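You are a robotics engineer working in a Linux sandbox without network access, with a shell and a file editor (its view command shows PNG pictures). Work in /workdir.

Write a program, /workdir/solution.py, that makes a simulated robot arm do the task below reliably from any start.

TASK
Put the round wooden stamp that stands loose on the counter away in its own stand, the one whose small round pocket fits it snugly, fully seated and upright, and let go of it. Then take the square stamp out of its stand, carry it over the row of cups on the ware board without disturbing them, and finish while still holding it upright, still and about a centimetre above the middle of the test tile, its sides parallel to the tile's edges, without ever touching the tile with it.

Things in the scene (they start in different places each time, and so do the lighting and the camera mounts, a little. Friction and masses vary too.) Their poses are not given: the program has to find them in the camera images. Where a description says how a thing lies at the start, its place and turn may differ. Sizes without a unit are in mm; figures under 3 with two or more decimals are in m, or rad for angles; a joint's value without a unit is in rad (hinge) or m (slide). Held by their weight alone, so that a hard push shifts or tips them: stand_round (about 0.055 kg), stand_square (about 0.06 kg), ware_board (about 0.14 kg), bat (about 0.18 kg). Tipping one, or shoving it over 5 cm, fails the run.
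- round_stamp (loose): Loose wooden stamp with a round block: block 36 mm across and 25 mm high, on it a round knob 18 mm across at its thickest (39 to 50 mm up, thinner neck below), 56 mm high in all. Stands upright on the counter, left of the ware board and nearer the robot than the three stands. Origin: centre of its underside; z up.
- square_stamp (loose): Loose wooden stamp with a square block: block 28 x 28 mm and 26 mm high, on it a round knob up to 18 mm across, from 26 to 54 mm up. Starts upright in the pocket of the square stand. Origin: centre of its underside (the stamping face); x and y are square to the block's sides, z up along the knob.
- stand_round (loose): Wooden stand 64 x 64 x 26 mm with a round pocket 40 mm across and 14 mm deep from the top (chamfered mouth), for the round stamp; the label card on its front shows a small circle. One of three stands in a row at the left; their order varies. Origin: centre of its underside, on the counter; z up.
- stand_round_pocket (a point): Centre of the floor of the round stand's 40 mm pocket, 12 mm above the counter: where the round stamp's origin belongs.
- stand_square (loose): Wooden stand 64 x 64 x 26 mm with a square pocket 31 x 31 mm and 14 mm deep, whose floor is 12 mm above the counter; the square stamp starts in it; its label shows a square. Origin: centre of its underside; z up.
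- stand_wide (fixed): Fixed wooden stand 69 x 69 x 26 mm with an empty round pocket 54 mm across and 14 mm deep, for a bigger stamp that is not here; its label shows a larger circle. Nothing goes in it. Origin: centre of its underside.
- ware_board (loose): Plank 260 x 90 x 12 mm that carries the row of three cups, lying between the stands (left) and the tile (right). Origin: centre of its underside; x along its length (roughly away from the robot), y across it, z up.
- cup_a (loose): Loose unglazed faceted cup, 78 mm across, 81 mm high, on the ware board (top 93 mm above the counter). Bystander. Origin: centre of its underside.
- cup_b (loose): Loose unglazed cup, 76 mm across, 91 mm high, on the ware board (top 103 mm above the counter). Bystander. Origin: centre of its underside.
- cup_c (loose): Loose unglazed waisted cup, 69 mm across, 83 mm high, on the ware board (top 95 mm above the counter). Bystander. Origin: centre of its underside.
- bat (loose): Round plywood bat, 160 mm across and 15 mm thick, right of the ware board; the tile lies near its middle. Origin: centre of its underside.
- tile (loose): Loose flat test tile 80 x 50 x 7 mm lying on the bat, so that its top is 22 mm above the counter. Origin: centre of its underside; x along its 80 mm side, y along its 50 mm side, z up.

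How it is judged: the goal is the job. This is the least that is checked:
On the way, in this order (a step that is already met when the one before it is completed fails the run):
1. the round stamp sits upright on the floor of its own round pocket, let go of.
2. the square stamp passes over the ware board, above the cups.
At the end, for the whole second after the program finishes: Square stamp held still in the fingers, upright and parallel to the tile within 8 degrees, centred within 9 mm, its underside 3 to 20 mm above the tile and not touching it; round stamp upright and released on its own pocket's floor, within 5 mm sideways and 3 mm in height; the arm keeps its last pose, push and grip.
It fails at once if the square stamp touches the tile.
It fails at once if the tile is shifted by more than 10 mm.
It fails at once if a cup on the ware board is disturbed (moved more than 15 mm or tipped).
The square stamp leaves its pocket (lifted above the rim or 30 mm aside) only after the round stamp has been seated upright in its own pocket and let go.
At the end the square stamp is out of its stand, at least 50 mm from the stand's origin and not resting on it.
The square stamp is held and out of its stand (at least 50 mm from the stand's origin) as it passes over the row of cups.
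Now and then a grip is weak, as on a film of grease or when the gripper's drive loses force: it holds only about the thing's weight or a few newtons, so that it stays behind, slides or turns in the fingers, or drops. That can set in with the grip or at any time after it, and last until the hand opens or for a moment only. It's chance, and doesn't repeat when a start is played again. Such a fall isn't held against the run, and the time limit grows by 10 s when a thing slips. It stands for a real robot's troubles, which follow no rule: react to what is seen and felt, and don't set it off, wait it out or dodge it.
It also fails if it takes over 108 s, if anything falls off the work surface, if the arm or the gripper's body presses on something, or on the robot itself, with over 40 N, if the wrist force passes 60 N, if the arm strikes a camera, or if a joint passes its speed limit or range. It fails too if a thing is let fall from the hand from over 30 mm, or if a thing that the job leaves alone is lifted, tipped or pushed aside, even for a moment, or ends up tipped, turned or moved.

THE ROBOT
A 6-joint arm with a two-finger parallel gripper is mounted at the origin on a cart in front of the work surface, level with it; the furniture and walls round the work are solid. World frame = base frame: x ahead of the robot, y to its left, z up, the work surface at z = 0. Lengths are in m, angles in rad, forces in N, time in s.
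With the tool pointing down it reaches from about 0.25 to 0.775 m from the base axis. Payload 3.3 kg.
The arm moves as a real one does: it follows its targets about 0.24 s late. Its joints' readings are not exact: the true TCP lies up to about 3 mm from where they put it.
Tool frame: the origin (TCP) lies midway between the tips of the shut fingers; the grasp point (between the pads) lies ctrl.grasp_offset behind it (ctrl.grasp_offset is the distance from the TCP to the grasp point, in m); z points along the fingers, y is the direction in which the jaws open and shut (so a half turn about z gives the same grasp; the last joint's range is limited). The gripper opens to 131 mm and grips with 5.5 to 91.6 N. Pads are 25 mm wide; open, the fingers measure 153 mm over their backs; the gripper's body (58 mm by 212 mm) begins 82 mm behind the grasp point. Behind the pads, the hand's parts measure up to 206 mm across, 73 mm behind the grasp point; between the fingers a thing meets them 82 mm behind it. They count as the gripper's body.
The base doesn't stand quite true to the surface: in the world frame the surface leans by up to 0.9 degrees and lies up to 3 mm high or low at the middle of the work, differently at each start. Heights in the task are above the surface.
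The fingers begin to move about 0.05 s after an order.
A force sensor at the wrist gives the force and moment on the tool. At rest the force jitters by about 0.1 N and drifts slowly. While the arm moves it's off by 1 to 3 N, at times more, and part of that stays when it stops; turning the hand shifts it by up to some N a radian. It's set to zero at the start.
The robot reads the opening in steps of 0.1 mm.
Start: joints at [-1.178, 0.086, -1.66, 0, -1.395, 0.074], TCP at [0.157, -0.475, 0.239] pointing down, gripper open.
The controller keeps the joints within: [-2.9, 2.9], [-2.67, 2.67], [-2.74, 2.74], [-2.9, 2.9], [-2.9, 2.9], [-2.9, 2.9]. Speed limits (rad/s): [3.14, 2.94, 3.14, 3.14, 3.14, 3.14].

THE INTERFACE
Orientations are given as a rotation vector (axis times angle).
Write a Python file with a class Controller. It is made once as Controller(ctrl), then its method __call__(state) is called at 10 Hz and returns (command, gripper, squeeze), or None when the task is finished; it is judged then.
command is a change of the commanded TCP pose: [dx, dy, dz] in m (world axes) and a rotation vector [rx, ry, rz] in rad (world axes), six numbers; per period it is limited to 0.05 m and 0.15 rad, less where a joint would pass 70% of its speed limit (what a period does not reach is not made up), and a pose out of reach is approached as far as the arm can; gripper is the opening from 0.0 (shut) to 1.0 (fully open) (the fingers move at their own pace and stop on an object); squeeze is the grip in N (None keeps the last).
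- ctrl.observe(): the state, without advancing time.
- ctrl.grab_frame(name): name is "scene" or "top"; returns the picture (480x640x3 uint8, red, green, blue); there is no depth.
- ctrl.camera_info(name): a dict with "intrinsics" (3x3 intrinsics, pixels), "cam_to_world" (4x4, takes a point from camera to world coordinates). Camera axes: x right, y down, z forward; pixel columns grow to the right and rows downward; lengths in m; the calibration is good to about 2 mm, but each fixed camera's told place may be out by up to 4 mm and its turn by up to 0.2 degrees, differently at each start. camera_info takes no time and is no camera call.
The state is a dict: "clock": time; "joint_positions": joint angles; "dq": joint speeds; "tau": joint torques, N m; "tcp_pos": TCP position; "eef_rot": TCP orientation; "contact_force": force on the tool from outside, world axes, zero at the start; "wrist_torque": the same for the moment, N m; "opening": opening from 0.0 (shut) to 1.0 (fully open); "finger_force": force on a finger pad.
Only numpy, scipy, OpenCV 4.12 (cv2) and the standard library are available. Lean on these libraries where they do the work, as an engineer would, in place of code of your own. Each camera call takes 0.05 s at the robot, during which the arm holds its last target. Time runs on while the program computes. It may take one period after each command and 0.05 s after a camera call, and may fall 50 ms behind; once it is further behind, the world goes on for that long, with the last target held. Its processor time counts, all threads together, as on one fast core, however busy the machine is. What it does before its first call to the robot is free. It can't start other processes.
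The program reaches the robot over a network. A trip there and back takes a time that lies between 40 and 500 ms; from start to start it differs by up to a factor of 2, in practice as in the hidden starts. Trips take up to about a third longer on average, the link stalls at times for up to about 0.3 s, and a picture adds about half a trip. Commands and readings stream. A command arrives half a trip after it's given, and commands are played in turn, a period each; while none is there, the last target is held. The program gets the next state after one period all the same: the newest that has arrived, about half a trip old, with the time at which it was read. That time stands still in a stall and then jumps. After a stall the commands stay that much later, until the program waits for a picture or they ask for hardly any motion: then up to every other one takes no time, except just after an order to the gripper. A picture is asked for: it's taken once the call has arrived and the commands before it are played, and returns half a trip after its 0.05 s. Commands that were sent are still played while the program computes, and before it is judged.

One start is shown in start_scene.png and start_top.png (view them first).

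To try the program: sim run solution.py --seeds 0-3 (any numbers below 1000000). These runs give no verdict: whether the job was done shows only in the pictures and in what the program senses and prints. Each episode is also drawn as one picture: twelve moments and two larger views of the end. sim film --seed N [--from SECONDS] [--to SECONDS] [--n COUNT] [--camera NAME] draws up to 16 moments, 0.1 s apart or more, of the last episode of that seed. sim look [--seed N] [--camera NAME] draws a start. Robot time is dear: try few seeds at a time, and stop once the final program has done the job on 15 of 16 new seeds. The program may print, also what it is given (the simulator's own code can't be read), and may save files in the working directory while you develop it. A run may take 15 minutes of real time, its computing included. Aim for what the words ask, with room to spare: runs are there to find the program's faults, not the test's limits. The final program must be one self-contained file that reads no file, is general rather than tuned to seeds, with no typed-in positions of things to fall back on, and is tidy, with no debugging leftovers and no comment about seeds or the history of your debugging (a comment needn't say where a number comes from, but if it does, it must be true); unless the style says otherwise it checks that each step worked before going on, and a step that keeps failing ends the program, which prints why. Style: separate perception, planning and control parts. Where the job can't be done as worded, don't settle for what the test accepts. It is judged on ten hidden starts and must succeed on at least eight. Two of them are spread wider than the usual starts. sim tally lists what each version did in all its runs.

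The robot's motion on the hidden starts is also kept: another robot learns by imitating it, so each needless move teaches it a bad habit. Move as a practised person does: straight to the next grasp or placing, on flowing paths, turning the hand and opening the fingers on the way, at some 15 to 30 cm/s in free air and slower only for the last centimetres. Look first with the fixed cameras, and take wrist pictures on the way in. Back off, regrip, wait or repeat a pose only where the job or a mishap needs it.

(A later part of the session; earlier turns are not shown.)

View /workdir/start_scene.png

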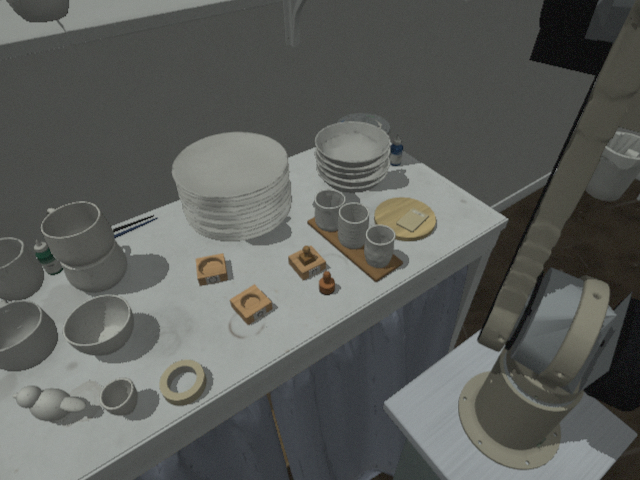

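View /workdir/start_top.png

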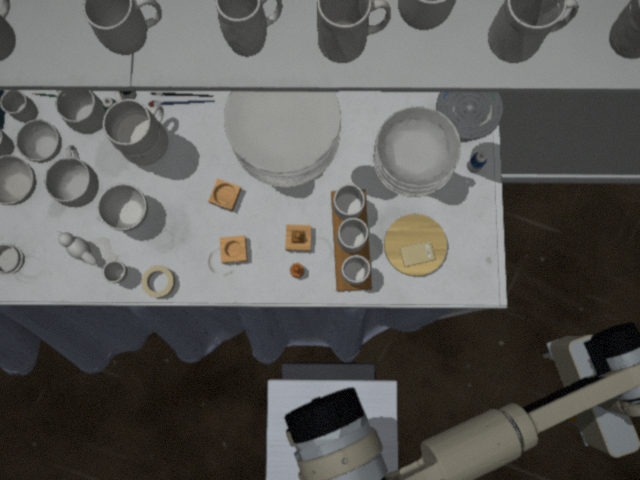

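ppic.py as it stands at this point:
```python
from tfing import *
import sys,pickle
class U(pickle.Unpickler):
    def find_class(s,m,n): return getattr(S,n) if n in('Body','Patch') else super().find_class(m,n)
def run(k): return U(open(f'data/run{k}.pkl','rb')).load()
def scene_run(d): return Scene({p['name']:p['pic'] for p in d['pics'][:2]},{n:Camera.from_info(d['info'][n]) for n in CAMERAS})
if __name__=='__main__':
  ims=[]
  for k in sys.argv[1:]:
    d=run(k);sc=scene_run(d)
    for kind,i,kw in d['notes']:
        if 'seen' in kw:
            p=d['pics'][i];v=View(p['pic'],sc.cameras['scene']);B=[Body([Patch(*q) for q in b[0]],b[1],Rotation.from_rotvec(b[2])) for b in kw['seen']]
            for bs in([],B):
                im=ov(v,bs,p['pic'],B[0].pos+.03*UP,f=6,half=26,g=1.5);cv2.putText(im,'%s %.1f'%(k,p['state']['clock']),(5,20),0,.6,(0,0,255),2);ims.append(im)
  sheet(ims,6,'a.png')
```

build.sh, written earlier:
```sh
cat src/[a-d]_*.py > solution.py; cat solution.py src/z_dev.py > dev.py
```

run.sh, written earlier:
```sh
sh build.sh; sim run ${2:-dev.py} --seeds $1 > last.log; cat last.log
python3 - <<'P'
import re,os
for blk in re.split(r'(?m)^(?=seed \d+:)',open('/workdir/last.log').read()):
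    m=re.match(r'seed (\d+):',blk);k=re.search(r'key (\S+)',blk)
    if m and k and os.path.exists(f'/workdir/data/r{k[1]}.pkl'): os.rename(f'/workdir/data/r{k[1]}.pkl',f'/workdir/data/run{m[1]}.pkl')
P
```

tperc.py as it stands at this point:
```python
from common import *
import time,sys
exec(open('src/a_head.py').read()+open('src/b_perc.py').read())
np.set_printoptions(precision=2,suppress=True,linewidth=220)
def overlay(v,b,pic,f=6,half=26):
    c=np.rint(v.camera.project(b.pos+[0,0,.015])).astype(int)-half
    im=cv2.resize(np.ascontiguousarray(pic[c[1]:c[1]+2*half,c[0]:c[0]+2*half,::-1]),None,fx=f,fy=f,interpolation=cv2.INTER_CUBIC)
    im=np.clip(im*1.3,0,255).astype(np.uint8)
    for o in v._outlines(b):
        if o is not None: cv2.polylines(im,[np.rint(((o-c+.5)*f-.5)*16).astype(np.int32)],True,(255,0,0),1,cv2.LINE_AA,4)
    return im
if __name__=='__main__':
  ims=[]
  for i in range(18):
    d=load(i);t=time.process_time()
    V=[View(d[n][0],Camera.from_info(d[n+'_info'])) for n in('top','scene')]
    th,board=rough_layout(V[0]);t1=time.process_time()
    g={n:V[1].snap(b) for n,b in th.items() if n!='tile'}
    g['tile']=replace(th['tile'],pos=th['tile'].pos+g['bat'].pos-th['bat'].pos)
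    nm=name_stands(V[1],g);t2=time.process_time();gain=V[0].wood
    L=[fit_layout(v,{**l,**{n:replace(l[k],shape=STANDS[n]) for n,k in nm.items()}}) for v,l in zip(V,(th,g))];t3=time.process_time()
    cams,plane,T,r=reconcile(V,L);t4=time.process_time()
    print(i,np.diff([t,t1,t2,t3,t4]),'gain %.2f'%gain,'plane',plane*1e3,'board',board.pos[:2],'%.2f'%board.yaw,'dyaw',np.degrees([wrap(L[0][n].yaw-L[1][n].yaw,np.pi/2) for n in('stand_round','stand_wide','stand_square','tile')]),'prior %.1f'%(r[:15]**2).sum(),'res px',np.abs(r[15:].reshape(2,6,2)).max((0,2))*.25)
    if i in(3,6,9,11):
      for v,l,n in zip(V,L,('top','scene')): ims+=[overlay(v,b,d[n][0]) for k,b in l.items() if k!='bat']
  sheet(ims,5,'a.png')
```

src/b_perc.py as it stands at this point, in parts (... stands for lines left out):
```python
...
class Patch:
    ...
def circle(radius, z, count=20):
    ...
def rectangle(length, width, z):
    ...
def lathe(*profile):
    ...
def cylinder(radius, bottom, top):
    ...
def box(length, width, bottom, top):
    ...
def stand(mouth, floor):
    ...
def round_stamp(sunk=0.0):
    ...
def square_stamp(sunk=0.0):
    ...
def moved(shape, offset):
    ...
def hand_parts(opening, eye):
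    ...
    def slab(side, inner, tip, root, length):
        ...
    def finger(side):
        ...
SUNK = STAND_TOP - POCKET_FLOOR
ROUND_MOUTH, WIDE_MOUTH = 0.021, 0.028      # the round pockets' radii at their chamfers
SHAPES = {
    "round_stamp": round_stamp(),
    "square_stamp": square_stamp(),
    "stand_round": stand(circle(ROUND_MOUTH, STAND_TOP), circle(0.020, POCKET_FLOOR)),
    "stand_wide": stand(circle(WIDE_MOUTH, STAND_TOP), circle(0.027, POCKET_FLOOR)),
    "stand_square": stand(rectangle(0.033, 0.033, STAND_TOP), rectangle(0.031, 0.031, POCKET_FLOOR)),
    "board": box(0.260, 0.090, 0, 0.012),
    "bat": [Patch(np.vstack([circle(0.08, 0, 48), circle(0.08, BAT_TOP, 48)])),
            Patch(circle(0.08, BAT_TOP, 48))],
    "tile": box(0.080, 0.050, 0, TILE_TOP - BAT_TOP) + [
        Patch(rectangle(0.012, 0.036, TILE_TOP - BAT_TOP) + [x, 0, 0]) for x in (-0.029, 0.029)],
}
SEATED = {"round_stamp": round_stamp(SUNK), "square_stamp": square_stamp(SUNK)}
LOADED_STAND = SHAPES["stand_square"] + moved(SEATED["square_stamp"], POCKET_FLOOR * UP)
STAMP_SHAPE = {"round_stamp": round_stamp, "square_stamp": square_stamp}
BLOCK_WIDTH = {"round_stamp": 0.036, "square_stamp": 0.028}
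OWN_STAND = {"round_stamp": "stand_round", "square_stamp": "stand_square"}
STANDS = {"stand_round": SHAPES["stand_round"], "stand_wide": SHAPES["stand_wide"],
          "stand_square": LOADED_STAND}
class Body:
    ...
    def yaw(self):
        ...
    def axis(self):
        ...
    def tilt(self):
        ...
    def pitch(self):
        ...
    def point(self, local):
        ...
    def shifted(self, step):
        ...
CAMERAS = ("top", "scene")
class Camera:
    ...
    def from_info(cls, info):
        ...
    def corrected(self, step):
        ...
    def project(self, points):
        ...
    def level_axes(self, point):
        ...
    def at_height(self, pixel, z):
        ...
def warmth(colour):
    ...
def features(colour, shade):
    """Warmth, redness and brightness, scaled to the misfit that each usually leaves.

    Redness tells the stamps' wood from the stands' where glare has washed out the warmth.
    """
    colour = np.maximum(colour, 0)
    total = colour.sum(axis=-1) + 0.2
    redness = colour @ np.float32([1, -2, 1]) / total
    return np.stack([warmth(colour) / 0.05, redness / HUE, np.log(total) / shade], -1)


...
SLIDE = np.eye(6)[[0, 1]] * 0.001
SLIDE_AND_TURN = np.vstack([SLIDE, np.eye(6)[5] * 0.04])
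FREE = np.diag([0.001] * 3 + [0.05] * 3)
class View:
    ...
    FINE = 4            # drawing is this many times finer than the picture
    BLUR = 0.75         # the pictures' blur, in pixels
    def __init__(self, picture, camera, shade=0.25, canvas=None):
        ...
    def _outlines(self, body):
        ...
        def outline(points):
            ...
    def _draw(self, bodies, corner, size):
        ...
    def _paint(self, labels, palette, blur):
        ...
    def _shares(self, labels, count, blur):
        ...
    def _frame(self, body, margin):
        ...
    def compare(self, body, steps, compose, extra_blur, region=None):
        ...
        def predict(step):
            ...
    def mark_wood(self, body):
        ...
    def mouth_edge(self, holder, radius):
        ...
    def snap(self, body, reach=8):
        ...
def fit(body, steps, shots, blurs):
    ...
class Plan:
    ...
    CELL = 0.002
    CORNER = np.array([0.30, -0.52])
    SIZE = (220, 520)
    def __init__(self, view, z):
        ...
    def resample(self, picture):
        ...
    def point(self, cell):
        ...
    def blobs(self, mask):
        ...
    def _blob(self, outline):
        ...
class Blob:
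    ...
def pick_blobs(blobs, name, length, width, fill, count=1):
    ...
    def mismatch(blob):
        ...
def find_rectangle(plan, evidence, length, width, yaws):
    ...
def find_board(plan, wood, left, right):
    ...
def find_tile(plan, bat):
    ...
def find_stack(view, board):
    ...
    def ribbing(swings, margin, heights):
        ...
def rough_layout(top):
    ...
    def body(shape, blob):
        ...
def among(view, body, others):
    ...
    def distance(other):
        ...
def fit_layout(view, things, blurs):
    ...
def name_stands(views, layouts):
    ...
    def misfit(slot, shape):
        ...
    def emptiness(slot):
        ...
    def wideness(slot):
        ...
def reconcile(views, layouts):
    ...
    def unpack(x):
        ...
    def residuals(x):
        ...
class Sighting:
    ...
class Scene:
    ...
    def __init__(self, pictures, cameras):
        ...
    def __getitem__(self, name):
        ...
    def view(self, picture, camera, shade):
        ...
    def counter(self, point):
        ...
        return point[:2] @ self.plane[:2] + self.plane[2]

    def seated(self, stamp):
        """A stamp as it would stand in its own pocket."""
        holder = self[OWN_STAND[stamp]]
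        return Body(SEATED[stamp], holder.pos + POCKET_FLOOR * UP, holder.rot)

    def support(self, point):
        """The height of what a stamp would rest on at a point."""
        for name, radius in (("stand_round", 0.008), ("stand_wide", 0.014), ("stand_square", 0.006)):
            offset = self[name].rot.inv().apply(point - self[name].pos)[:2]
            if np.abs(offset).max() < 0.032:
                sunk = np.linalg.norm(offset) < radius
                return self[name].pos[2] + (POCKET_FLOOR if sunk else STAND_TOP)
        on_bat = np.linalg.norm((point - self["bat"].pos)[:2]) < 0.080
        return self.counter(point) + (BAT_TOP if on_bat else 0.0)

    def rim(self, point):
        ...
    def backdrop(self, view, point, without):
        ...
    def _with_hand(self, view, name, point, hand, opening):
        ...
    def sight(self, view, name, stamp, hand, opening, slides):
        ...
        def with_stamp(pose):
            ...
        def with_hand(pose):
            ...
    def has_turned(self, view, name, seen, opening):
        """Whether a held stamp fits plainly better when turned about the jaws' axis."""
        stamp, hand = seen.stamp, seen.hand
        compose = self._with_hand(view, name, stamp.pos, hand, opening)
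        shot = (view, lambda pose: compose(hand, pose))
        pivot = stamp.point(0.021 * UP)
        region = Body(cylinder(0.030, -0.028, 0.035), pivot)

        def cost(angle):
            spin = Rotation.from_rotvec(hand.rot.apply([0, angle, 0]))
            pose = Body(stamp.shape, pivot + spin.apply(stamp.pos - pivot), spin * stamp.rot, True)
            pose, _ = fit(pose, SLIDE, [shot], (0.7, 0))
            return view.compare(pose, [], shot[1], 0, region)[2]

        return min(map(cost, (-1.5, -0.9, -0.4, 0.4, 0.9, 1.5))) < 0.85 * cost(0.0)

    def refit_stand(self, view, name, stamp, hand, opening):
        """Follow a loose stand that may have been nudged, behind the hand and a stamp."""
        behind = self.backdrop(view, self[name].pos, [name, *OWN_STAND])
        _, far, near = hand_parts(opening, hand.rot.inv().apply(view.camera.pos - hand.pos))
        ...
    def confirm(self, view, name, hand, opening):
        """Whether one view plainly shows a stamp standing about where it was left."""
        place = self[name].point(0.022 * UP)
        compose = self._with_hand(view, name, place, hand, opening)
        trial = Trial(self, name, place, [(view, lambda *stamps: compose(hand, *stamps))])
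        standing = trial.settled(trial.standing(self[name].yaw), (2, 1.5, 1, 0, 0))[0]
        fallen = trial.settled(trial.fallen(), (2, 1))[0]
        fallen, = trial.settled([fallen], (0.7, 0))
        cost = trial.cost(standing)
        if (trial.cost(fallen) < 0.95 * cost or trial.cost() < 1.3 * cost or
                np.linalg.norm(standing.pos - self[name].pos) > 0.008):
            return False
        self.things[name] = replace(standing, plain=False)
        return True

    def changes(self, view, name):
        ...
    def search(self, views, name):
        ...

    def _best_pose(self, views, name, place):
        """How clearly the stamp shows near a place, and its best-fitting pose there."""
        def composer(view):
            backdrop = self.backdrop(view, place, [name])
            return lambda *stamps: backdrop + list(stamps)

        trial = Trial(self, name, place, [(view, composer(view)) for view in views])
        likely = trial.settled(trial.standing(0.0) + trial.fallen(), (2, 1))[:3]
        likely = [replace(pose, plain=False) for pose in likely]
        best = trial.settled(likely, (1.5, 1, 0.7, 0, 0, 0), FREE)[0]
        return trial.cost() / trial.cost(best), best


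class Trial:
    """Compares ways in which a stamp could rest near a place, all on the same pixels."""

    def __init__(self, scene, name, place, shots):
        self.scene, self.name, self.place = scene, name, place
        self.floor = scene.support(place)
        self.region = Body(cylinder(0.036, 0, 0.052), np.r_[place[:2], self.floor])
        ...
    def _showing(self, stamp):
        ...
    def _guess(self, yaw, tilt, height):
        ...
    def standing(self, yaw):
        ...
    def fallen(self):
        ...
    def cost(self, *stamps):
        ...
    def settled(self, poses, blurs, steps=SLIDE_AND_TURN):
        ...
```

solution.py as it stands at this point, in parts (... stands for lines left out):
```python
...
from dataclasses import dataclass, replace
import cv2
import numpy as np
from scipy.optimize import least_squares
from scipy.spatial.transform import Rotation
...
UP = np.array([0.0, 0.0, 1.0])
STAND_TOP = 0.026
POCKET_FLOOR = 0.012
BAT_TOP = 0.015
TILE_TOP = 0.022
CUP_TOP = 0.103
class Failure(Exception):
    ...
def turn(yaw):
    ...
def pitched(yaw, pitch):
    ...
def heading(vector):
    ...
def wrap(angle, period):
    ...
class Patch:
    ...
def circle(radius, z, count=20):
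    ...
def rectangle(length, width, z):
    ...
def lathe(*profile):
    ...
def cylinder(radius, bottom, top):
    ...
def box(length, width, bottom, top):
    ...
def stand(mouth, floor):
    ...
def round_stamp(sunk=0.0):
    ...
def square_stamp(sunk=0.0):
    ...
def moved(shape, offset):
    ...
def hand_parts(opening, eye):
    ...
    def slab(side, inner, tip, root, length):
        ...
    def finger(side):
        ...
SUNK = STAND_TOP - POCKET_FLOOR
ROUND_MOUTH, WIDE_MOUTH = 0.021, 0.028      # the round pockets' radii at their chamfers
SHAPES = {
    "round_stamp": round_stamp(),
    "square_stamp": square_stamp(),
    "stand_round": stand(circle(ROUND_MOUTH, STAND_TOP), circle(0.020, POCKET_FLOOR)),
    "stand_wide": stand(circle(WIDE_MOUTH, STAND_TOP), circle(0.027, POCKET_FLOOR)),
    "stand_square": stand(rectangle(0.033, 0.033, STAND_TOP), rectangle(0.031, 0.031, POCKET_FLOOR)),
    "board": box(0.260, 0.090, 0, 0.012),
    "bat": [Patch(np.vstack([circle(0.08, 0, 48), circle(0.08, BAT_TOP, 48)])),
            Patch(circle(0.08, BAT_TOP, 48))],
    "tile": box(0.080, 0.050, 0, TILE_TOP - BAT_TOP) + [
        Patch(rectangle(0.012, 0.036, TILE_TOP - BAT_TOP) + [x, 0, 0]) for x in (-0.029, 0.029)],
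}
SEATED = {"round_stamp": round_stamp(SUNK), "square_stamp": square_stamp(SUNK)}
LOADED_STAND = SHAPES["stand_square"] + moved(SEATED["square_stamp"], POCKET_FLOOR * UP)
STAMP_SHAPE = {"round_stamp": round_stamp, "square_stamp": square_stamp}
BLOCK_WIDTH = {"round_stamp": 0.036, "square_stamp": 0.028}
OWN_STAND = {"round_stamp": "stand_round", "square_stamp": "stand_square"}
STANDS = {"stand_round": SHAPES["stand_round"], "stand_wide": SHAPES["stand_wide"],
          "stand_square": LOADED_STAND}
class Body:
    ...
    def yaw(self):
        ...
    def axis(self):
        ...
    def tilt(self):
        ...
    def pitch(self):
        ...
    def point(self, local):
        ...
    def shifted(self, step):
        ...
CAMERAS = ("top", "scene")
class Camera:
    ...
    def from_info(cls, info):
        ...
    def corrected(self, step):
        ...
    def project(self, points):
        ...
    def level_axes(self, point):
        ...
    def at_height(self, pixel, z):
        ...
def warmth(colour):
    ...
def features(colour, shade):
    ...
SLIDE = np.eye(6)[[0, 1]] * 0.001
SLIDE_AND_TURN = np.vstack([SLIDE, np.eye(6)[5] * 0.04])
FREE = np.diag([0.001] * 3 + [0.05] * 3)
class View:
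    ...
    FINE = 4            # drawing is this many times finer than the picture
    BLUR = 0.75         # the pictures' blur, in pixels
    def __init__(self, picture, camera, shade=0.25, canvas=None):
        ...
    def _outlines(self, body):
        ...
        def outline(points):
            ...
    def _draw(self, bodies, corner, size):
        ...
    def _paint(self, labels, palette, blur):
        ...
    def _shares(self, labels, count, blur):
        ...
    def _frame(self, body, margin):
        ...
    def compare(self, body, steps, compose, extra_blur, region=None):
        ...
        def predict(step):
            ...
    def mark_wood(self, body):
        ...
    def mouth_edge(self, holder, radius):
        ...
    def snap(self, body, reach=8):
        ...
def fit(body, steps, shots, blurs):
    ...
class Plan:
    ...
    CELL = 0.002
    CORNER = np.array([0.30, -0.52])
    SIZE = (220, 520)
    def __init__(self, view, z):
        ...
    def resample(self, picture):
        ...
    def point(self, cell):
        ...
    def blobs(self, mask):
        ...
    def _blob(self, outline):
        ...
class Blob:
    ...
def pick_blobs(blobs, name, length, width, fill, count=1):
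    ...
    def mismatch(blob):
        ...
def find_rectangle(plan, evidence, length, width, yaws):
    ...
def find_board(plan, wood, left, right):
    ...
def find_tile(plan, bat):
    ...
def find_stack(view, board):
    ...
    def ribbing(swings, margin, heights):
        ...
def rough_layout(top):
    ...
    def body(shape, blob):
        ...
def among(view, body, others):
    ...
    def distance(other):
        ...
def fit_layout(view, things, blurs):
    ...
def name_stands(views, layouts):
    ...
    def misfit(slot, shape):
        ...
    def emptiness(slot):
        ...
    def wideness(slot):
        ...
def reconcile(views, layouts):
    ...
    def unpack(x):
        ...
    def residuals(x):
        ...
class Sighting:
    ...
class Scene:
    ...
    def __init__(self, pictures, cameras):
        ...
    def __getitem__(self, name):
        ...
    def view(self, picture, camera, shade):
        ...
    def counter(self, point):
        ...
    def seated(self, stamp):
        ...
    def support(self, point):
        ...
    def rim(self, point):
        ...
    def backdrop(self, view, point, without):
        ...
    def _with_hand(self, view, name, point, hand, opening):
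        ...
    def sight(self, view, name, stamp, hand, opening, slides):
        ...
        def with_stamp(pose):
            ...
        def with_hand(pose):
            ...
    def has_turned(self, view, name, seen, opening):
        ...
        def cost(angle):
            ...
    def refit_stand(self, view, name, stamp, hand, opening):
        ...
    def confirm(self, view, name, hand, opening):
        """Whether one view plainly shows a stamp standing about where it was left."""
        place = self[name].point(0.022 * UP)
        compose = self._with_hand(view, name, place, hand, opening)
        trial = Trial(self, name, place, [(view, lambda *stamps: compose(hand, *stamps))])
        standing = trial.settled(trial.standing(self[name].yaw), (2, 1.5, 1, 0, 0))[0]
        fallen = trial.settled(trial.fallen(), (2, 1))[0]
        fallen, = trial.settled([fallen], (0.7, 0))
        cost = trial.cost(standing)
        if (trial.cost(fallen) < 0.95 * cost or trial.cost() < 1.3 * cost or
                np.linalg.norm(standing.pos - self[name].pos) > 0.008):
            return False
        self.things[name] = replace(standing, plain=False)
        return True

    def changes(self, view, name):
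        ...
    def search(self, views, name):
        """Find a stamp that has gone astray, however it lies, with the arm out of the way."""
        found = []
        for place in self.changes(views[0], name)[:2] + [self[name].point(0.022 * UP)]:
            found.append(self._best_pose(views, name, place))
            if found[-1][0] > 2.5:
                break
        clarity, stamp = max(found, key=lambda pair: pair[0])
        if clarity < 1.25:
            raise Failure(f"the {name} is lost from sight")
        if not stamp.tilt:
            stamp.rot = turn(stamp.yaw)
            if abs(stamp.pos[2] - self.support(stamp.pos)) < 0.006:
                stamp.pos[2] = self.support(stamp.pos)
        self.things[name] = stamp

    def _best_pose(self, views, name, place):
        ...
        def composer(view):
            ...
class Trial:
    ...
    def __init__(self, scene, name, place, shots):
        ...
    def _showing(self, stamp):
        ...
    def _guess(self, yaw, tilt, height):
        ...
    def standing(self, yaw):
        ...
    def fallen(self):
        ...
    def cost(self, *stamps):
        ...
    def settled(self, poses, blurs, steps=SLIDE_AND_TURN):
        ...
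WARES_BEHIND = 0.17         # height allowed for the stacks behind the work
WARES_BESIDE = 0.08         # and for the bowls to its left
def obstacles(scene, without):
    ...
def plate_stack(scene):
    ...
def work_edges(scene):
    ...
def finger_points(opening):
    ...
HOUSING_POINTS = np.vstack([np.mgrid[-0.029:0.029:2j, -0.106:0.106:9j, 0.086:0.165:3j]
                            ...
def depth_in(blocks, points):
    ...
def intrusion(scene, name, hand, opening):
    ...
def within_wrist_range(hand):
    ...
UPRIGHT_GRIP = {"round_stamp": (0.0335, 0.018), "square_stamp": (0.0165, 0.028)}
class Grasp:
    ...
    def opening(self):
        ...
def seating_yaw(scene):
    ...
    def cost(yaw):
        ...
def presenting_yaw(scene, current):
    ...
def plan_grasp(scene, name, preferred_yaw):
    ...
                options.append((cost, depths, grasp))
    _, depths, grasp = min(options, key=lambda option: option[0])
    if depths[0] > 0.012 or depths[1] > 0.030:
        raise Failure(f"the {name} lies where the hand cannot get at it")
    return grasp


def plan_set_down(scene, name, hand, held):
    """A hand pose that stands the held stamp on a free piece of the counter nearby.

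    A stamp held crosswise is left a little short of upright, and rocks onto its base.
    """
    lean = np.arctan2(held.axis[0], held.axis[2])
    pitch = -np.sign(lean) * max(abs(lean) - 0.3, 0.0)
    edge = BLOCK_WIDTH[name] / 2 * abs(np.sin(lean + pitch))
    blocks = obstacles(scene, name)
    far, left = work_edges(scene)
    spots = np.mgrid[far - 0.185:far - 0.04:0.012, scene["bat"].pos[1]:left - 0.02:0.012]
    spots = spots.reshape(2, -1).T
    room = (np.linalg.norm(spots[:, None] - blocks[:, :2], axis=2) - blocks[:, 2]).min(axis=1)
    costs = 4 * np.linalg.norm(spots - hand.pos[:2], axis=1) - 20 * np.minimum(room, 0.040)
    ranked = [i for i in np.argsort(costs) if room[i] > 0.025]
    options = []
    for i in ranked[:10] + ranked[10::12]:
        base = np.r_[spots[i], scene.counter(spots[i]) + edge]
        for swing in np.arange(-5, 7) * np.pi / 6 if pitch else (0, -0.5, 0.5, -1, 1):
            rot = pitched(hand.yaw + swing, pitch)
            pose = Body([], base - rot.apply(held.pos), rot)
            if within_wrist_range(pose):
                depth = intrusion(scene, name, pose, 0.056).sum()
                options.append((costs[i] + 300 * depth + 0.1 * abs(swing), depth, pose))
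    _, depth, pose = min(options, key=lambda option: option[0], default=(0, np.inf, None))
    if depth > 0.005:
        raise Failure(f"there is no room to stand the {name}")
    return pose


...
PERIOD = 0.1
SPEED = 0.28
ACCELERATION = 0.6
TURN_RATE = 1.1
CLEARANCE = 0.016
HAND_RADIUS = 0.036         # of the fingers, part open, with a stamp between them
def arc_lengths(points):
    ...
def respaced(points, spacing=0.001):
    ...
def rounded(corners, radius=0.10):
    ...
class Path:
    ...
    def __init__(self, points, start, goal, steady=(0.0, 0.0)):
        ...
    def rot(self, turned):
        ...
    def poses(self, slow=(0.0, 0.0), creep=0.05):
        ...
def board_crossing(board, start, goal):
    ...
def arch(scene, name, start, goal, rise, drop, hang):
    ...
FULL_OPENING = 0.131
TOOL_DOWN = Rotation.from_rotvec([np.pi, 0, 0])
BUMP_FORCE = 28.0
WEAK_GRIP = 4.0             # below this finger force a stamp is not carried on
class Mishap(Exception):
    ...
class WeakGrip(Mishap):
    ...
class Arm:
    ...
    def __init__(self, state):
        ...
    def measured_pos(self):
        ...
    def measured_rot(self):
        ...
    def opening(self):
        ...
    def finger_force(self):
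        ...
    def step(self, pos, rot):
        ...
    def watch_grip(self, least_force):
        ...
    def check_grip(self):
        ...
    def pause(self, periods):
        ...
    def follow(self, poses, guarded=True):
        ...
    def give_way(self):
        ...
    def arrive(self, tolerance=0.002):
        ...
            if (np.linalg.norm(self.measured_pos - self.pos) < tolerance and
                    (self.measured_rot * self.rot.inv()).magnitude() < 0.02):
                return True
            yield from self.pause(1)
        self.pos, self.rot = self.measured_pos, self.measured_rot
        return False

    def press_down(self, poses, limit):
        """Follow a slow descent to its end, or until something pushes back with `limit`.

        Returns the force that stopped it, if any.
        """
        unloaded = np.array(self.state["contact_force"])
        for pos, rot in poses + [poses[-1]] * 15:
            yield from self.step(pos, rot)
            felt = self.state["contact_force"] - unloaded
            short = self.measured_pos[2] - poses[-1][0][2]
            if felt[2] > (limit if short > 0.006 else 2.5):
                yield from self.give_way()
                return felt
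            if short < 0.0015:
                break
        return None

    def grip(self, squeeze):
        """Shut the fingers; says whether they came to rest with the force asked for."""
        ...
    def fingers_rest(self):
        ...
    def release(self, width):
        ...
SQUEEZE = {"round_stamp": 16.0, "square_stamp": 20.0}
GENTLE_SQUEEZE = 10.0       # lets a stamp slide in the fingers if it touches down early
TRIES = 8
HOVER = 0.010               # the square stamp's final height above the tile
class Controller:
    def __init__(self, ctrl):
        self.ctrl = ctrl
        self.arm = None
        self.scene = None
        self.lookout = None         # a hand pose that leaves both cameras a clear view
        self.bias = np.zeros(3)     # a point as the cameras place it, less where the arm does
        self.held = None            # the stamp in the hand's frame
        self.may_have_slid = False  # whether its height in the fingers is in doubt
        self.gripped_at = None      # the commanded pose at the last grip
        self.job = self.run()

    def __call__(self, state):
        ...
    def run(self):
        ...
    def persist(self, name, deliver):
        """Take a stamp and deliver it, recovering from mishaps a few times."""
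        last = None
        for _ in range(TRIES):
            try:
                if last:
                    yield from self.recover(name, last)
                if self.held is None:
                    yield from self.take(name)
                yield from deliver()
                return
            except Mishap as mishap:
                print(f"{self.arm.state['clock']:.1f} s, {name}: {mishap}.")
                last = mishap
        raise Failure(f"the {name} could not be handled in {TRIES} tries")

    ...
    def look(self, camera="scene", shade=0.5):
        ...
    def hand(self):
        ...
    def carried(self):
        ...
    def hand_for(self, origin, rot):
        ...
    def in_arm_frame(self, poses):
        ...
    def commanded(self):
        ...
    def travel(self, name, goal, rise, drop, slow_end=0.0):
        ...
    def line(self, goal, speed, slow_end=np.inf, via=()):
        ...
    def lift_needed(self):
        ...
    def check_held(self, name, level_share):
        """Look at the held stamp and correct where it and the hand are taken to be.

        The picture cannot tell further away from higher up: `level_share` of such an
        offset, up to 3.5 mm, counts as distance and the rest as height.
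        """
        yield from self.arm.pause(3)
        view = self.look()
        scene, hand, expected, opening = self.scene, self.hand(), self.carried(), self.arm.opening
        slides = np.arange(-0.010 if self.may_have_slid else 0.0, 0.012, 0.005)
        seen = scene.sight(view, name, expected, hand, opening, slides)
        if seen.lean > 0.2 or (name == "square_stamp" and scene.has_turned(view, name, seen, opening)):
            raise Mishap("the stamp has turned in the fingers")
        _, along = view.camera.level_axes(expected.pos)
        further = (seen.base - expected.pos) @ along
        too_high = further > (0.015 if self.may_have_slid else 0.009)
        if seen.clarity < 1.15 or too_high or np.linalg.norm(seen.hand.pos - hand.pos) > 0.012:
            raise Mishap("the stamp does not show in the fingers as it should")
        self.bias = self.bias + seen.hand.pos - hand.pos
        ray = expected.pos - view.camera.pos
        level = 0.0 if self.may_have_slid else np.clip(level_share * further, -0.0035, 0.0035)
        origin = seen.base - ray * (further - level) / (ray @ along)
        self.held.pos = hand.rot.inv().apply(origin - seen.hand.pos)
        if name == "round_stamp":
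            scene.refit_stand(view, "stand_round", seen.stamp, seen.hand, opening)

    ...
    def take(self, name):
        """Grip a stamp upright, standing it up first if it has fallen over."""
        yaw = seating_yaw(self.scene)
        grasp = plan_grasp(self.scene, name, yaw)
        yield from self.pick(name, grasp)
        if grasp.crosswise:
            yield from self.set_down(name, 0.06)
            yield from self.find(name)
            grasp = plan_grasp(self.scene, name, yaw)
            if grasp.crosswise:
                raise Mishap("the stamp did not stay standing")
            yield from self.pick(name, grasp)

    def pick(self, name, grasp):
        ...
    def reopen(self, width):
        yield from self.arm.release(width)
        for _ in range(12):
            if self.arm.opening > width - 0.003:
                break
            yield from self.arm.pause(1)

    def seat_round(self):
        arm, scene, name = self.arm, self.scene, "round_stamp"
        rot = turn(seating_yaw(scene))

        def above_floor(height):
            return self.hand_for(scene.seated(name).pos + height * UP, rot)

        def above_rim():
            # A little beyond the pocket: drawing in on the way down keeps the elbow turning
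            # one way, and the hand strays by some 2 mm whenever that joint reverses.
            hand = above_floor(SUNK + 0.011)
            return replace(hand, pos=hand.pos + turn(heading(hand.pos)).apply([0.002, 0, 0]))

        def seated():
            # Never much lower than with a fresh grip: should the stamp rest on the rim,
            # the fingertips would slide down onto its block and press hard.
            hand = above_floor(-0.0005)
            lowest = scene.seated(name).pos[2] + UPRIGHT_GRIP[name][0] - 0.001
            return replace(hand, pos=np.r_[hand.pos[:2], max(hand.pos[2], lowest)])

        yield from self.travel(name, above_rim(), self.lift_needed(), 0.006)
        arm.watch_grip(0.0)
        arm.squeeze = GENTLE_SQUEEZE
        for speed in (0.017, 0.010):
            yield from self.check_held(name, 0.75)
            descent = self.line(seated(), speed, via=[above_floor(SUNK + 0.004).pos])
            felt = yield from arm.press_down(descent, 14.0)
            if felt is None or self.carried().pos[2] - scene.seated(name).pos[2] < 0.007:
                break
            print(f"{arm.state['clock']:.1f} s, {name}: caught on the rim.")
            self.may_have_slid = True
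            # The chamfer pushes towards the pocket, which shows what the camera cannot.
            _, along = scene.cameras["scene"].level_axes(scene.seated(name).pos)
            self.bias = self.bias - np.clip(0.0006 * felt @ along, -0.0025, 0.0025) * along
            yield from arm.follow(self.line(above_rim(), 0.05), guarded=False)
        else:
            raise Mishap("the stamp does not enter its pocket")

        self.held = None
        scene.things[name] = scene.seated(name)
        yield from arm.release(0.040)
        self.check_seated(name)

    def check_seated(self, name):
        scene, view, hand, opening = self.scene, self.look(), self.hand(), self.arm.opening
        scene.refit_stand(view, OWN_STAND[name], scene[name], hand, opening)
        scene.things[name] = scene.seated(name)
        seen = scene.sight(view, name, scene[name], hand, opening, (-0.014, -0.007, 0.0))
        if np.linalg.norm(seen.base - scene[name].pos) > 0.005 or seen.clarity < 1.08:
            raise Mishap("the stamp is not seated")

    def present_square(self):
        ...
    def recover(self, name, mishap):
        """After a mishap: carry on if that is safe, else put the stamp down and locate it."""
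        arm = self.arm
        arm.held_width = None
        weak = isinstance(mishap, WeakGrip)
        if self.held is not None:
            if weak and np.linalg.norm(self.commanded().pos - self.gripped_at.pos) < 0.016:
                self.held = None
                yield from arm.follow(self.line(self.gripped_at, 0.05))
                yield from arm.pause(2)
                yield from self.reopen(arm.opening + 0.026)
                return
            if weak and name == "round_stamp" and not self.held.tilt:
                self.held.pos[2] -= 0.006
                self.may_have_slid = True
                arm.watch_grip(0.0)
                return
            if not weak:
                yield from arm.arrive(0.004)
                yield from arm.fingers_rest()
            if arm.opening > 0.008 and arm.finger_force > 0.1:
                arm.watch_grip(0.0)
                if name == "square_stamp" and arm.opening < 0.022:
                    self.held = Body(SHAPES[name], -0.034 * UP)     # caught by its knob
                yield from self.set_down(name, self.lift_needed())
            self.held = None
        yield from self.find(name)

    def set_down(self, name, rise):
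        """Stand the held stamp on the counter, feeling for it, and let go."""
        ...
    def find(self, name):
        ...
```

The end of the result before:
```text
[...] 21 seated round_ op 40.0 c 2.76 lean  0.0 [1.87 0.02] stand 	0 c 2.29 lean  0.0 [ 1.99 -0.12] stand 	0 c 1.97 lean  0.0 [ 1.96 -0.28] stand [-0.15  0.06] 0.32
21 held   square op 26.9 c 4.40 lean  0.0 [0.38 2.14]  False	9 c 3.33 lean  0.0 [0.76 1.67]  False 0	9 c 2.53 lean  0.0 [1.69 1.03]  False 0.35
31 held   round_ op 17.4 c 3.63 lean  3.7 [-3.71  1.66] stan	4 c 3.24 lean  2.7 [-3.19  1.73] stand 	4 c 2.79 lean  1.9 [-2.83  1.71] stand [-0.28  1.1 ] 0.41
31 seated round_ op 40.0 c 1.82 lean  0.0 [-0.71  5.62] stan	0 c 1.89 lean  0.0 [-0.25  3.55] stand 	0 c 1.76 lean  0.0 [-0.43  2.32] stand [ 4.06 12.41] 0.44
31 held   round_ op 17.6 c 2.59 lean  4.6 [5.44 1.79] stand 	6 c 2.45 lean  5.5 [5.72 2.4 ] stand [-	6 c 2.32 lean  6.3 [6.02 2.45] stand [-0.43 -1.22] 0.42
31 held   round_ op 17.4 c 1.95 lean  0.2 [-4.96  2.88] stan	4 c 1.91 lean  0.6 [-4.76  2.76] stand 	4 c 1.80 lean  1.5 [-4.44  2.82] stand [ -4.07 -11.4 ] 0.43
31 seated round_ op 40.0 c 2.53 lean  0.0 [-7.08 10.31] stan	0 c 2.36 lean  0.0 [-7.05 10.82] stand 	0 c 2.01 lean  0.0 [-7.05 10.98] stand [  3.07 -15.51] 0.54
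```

```bash
cd /workdir && export OPENBLAS_NUM_THREADS=1; python3 - <<'E'
p='src/b_perc.py';s=open(p).read()
s=s.replace("HUE=0.02\n","").replace("redness / HUE","redness / 0.018")
s=s.replace('''        pivot = stamp.point(0.021 * UP)
        region = Body(cylinder(0.030, -0.028, 0.035), pivot)
''','''        pivot = stamp.point((0.044 if name == "round_stamp" else 0.021) * UP)
        region = Body(cylinder(0.030, -0.007, 0.056), stamp.pos)
''')
s=s.replace('''        return min(map(cost, (-1.5, -0.9, -0.4, 0.4, 0.9, 1.5))) < 0.85 * cost(0.0)''','''        return DBG(min(map(cost, (-1.5, -0.9, -0.4, 0.4, 0.9, 1.5))) / cost(0.0))< 0.9''')
s=s.replace('''    def support(self, point):''','''    def is_seated(self, stamp):
        miss = np.linalg.norm(self[stamp].pos - self.seated(stamp).pos)
        return miss < 0.004 and not self[stamp].tilt

    def behind_cups(self, camera, point):
        """Whether the row of cups hides a point from a camera."""
        ray = np.linspace(point, camera.pos, 200)
        local = np.abs(self.board.rot.inv().apply(ray - self.board.pos))
        return (local < [0.125, 0.035, CUP_TOP - 0.010]).all(axis=1).any()

    def support(self, point):''')
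a=s.index('        trial = Trial(self, name, place, [(view, composer(view))');b=s.index('class Trial')
s=s[:a]+'''        views = [view for view in views if not self.behind_cups(view.camera, place)] or views
        trial = Trial(self, name, place, [(view, composer(view)) for view in views])

        def best_of(guesses, count, steps):
            likely = [replace(pose, plain=False) for pose in trial.settled(guesses, (2, 1))[:count]]
            return trial.settled(likely, (1.5, 1, 0.7, 0, 0, 0), steps)[0]

        best = best_of(trial.standing(0.0), 2, SLIDE_AND_TURN)
        other = best_of(trial.standing(0.0)[:1] + trial.fallen(), 2,
                        FREE if len(views) > 1 else SLIDE_AND_TURN)
        if DBG(trial.cost(other) / trial.cost(best))< 0.93:
            best = other
        return DBG(trial.cost() / trial.cost(best)), best


'''+s[b:]
s=s.replace("        cost = trial.cost(standing)\n","        cost = trial.cost(standing);DBG(trial.cost(fallen)/cost);DBG(trial.cost()/cost)\n")
open(p,'w').write(s)
E
sh build.sh; cat > trec.py <<'E'
from ppic import *
def D(x): print('%.2f'%x,end=' ');return x
S.DBG=D
for k in sys.argv[1:]:
    d=run(k);sc=scene_run(d);P=d['pics'];noted={i:(kind,kw) for kind,i,kw in d['notes'] if kind in('held','seated')}
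    n='round_stamp'
    for i,p in enumerate(P):
        if i<2: continue
        h=hand_of(p['state']);h.pos=h.pos+p['bias'];op=p['state']['opening']*.131;t=p['state']['clock']
        if i in noted:
            kind,kw=noted[i];v=sc.view(p['pic'],'scene',.5)
            if kind=='seated':
                sc.refit_stand(v,'stand_round',sc.seated('round_stamp'),h,op);sc.things['round_stamp']=sc.seated('round_stamp')
                if not any(kk=='seated' and j>i for j,(kk,_) in noted.items()) and k not in('20','31'): n='square_stamp'
            elif 'h' in kw:
                g=Body(SHAPES[n],h.point(kw['h']/1e3),h.rot);s=sc.sight(v,n,g,h,op,(0,.005,.01))
                print(k,'%.1f'%t,'turned?',n,end=' ');sc.has_turned(v,n,s,op);print()
        elif p['name']=='top':
            V=[sc.view(q['pic'],q['name'],.25) for q in P[i:i+2]];print(k,'%.1f'%t,'search',n,end=' ')
            try: sc.search(V,n);b=sc[n];print(b.pos*1e3,'%.0f'%np.degrees(b.tilt),sc.is_seated(n))
            except Failure as e: print(e)
        elif P[i-1]['name']!='top':
            v=sc.view(p['pic'],'scene',.5)
            if np.linalg.norm((h.pos-sc[n].pos)[:2])>.015: sc.things[n]=Body(SHAPES[n],np.r_[h.pos[:2],sc.support(h.pos)],turn(h.yaw))
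            print(k,'%.1f'%t,'confirm',n,end=' ');print(sc.confirm(v,n,h,op))
E
python3 trec.py 7 8 9 10 11 12 13 14 15 > r1.txt & python3 trec.py 16 17 18 19 20 21 31 > r2.txt; wait; cat r1.txt r2.txt
```

```text
7 8.8 turned? round_stamp 1.02 
7 18.6 turned? square_stamp 1.03 
8 13.9 confirm round_stamp 1.15 2.93 True
8 17.5 turned? round_stamp 0.99 
8 27.2 turned? square_stamp 1.10 
9 9.6 turned? round_stamp 1.05 
9 20.9 turned? square_stamp 1.06 
10 8.1 turned? round_stamp 1.02 
10 17.4 turned? square_stamp 1.13 
11 8.7 turned? round_stamp 1.01 
11 24.5 turned? square_stamp 1.05 
12 8.7 turned? round_stamp 1.09 
12 18.3 turned? square_stamp 1.06 
13 9.3 turned? round_stamp 1.05 
13 19.2 turned? square_stamp 1.09 
14 14.9 confirm round_stamp 1.08 1.61 False
14 20.0 search round_stamp 0.51 4.03 [494.92 175.46  14.68] 93 False
14 35.9 search round_stamp 0.99 7.30 [469.58 176.51   0.11] 0 False
14 43.9 turned? round_stamp 1.00 
14 58.6 confirm square_stamp 0.74 1.72 False
14 64.2 turned? square_stamp 0.77 
15 13.0 confirm round_stamp 0.93 1.19 False
15 17.9 search round_stamp 0.65 2.53 [430.18 176.52  19.98] 95 False
15 33.4 confirm round_stamp 1.06 3.82 True
15 37.8 turned? round_stamp 1.10 
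15 50.7 confirm square_stamp 1.14 1.48 False
15 56.3 search square_stamp 0.57 3.79 [403.03 313.8   18.08] 93 False
15 70.0 confirm square_stamp 1.26 2.48 True
15 76.2 turned? square_stamp 1.07 
16 13.1 confirm round_stamp 0.87 1.51 False
16 18.3 search round_stamp 1.00 7.28 [473.29 252.24  -0.19] 0 False
16 26.4 turned? round_stamp 1.11 
16 39.0 confirm square_stamp 0.68 1.59 False
16 44.3 search square_stamp 0.72 2.65 [425.89 255.83  15.05] 86 False
16 57.4 confirm square_stamp 0.77 1.02 False
16 63.0 turned? square_stamp 1.07 
17 8.2 turned? round_stamp 1.01 
17 17.8 turned? square_stamp 1.09 
17 30.2 search square_stamp 0.99 2.71 [ 492.04 -314.12   12.78] 0 False
18 9.6 turned? round_stamp 1.05 
18 14.2 confirm round_stamp 1.09 1.29 False
18 19.9 search round_stamp 0.99 1.88 0.99 1.87 [521.37 214.22  13.23] 0 True
18 27.9 turned? round_stamp 1.06 
18 32.6 confirm round_stamp 1.09 1.31 True
18 38.2 search round_stamp 1.00 1.90 1.00 1.89 [520.43 213.53  13.23] 0 True
18 46.7 turned? round_stamp 1.05 
18 51.4 confirm round_stamp 1.07 1.31 True
18 54.8 turned? round_stamp 1.06 
18 65.0 turned? square_stamp 1.06 
18 77.1 search square_stamp 0.95 2.95 [ 460.57 -224.14   14.08] 0 False
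19 11.0 turned? round_stamp 1.04 
19 14.3 turned? round_stamp 1.05 
19 26.4 turned? square_stamp 1.00 
20 8.5 turned? round_stamp 1.09 
20 12.0 turned? round_stamp 1.01 
20 17.5 confirm round_stamp 0.75 1.10 False
20 23.9 search round_stamp 0.80 1.37 0.82 1.37 [503.29 274.44  20.26] 32 False
20 38.7 confirm round_stamp 1.02 3.76 True
20 44.3 turned? round_stamp 1.09 
20 47.6 turned? round_stamp 1.10 
21 8.3 turned? round_stamp 1.09 
21 11.7 turned? round_stamp 0.93 
21 21.5 confirm round_stamp 1.19 3.61 False
21 27.6 search round_stamp 1.01 5.36 [468.27 339.69  -0.16] 0 False
21 35.7 turned? round_stamp 1.06 
21 45.7 turned? square_stamp 1.10 
31 8.0 turned? round_stamp 1.03 
31 13.0 confirm round_stamp 1.04 1.30 True
31 19.0 search round_stamp 1.00 1.28 0.96 0.93 1.00 1.24 [625.69 340.6   12.83] 0 True
31 28.7 turned? round_stamp 0.93 
31 31.9 turned? round_stamp 0.96 
31 38.2 confirm round_stamp 0.87 0.99 False
```

```bash
cd /workdir && export OPENBLAS_NUM_THREADS=1; python3 - <<'E'
p='src/b_perc.py';s=open(p).read()
s=s.replace("return DBG(min(map(cost, (-1.5, -0.9, -0.4, 0.4, 0.9, 1.5))) / cost(0.0))< 0.9","return min(map(cost, (-1.5, -0.9, -0.4, 0.4, 0.9, 1.5))) < 0.96 * cost(0.0)")
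s=s.replace("if DBG(trial.cost(other) / trial.cost(best))< 0.93:","if trial.cost(other) < 0.93 * trial.cost(best):").replace("DBG(trial.cost() / trial.cost(best))","trial.cost() / trial.cost(best)")
a=s.index("        cost = trial.cost(standing);");b=s.index("        self.things[name] = replace(standing")
s=s[:a]+'''        cost = trial.cost(standing)
        clarity = trial.cost() / cost
        reach = 0.016 if clarity > 2.5 else 0.008
        if (trial.cost(fallen) < 0.96 * cost or clarity < 1.2 or
                np.linalg.norm(standing.pos - self[name].pos) > reach):
            return False
'''+s[b:]
s=s.replace("found[-1][0] > 2.5","found[-1][0] > 2.2").replace("clarity < 1.25","clarity < 1.15")
assert 'DBG' not in s
open(p,'w').write(s)

p='src/d_ctrl.py';s=open(p).read()
a=s.index('    def press_down');b=s.index('    def grip(')
s=s[:a]+'''    def press_down(self, poses, limit):
        """Follow a slow descent; says whether something stopped it, pushing back with `limit`."""
        unloaded = self.state["contact_force"][2]
        for pos, rot in poses + [poses[-1]] * 15:
            yield from self.step(pos, rot)
            short = self.measured_pos[2] - poses[-1][0][2]
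            if self.state["contact_force"][2] - unloaded > (limit if short > 0.006 else 2.5):
                yield from self.give_way()
                return True
            if short < 0.0015:
                break
        return False

'''+s[b:]
s=s.replace('''if seen.lean > 0.2 or (name == "square_stamp" and scene.has_turned(view, name, seen, opening)):''','''if seen.lean > 0.2 or scene.has_turned(view, name, seen, opening):''')
a=s.index('    def seat_round');b=s.index('        self.held = None\n        scene.things[name] = scene.seated')
s=s[:a]+'''    def seat_round(self):
        arm, scene, name = self.arm, self.scene, "round_stamp"
        rot = turn(seating_yaw(scene))

        def entry():
            depth = 0.006 if self.may_have_slid else 0.0035
            return [self.hand_for(point, rot) for point in plan_entry(scene, depth)]

        yield from self.travel(name, entry()[0], self.lift_needed(), 0.006)
        arm.watch_grip(0.0)
        arm.squeeze = GENTLE_SQUEEZE
        for speed in (0.020, 0.013):
            yield from self.check_held(name, 0.6)
            _, above, inside, seated = entry()
            # Never much lower than with a fresh grip: should the stamp rest on the rim,
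            # the fingertips would slide down onto its block and press hard.
            floor = scene.seated(name).pos[2]
            seated.pos[2] = max(seated.pos[2], floor + UPRIGHT_GRIP[name][0] - 0.001)
            inside.pos[2] = max(inside.pos[2], seated.pos[2])
            descent = self.line(seated, speed, via=[above.pos, inside.pos])
            stopped = yield from arm.press_down(descent, 14.0)
            if not stopped or self.carried().pos[2] - floor < 0.007:
                break
            print(f"{arm.state['clock']:.1f} s, {name}: caught on the rim.")
            self.may_have_slid = True
            start = entry()[0]
            yield from arm.follow(self.line(start, 0.05, via=[np.r_[inside.pos[:2], start.pos[2]]]),
                                  guarded=False)
        else:
            raise Mishap("the stamp does not enter its pocket")

'''+s[b:]
s=s.replace("scene[name].pos) > 0.005 or seen.clarity","scene[name].pos) > 0.006 or seen.clarity")
s=s.replace('''                if self.held is None:
                    yield from self.take(name)
''','''                    if name == "round_stamp" and self.held is None and self.scene.is_seated(name):
                        return
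                if self.held is None:
                    yield from self.take(name)
''')
s=s.replace('''        yaw = seating_yaw(self.scene)
        grasp = plan_grasp''','''        hand = self.commanded()
        at_hand = np.linalg.norm((hand.pos - self.scene[name].pos)[:2]) < 0.020
        yaw = hand.yaw if at_hand and name == "square_stamp" else seating_yaw(self.scene)
        grasp = plan_grasp''')
s=s.replace('''                yield from self.set_down(name, self.lift_needed())
            self.held = None
''','''                yield from self.set_down(name, self.lift_needed())
                if weak and self.scene.behind_cups(self.scene.cameras["scene"],
                                                   self.scene[name].point(0.015 * UP)):
                    return      # it stands between the open fingers, out of the camera's sight
            self.held = None
''')
open(p,'w').write(s)

p='src/c_plan.py';s=open(p).read()
s=s.replace('''def plan_set_down(''','''def plan_entry(scene, depth):
    """The round stamp's way into its pocket: hover, above the mouth, inside, and on the floor.

    The scene camera cannot tell a stamp held a little low from one held a little near,
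    but one that moves along its line of sight meets the mouth's middle either way.  So it
    goes along that line until it is `depth` inside, and only then straight down.
    """
    mouth = scene["stand_round"].point((STAND_TOP - 0.001) * UP)
    ray = scene.cameras["scene"].pos - mouth
    hover, above, inside = (mouth + ray * (height + 0.001) / ray[2]
                            for height in (0.011, depth + 0.002, -depth))
    return hover, above, inside, inside - (SUNK + 0.0005 - depth) * UP


def plan_set_down(''')
open(p,'w').write(s)
E
sh build.sh; python3 -m pyflakes solution.py; sed -n '/def recover/,/def set_down/p' src/d_ctrl.py; sh run.sh 31,20,9
```

```text
    def recover(self, name, mishap):
        """After a mishap: carry on if that is safe, else put the stamp down and locate it."""
        arm = self.arm
        arm.held_width = None
        weak = isinstance(mishap, WeakGrip)
        if self.held is not None:
            if weak and np.linalg.norm(self.commanded().pos - self.gripped_at.pos) < 0.016:
                self.held = None
                yield from arm.follow(self.line(self.gripped_at, 0.05))
                yield from arm.pause(2)
                yield from self.reopen(arm.opening + 0.026)
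                return
            if weak and name == "round_stamp" and not self.held.tilt:
                self.held.pos[2] -= 0.006
                self.may_have_slid = True
                arm.watch_grip(0.0)
                return
            if not weak:
                yield from arm.arrive(0.004)
                yield from arm.fingers_rest()
            if arm.opening > 0.008 and arm.finger_force > 0.1:
                arm.watch_grip(0.0)
                if name == "square_stamp" and arm.opening < 0.022:
                    self.held = Body(SHAPES[name], -0.034 * UP)     # caught by its knob
                yield from self.set_down(name, self.lift_needed())
                if weak and self.scene.behind_cups(self.scene.cameras["scene"],
                                                   self.scene[name].point(0.015 * UP)):
                    return      # it stands between the open fingers, out of the camera's sight
            self.held = None
        yield from self.find(name)

    def set_down(self, name, rise):
seed 31: ran (21.53 s, 0.67 s of it while the program computed)
  peaks (forces smoothed over 0.04 s; joint_speed as a share of its limit): {'wrist_N': 11.12, 'joint_speed': 0.29}
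  printed:
    key 0.1821
    7.9 held {'h': [-0.47, -0.0, -34.86], 'h2': [0.14, 0.43, -34.47], 'bias': [-0.17, -1.23, 0.0], 'op': 17.44, 'stand': [1.77, 0.24, 0.0]}
    11.4 seated {'F': [-0.5, -0.05, 0.24]}
    18.6 held {'h': [-0.42, 0.0, -17.87], 'h2': [2.17, 0.03, -15.31], 'bias': [0.87, -0.43, 0.0], 'op': 26.94, 'stand': [0.0, 0.0, 0.0]}
    Done: the round stamp is seated and the square stamp is held above the tile.
seed 20: ran (28.3 s, 0.92 s of it while the program computed)
  peaks (forces smoothed over 0.04 s; joint_speed as a share of its limit): {'wrist_N': 7.13, 'joint_speed': 0.34}
  printed:
    key 0.2279
    8.4 held {'h': [-0.54, -0.0, -34.8], 'h2': [1.58, 1.7, -33.27], 'bias': [-1.42, -4.22, 0.0], 'op': 17.87, 'stand': [-0.06, -0.09, 0.0]}
    12.1 seated {'F': [-0.53, -0.49, -0.3]}
    16.4 s, square_stamp: weak grip, gripping again.
    18.4 s, square_stamp: weak grip, gripping again.
    24.7 held {'h': [0.2, 0.0, -16.63], 'h2': [3.18, 1.15, -15.57], 'bias': [-2.77, -5.32, 0.0], 'op': 26.94, 'stand': [0.0, 0.0, 0.0]}
    Done: the round stamp is seated and the square stamp is held above the tile.
seed 9: ran (24.41 s, 0.88 s of it while the program computed)
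  peaks (forces smoothed over 0.04 s; joint_speed as a share of its limit): {'wrist_N': 8.06, 'joint_speed': 0.32}
  printed:
    key 0.2244
    9.2 held {'h': [-0.86, -0.0, -35.41], 'h2': [0.62, 0.19, -34.38], 'bias': [-0.16, -1.23, 0.0], 'op': 17.44, 'stand': [0.23, 0.49, 0.0]}
    13.1 seated {'F': [-0.17, 0.16, -0.09]}
    20.9 held {'h': [-0.01, -0.0, -18.07], 'h2': [0.66, -2.27, -18.12], 'bias': [0.59, -0.66, 0.0], 'op': 26.8, 'stand': [0.0, 0.0, 0.0]}
    Done: the round stamp is seated and the square stamp is held above the tile.
seed 9 drawn, picture: /workdir/pics/film_62_9.png
seed 20 drawn, picture: /workdir/pics/film_62_20.png
seed 31 drawn, picture: /workdir/pics/film_62_31.png
3 run
```

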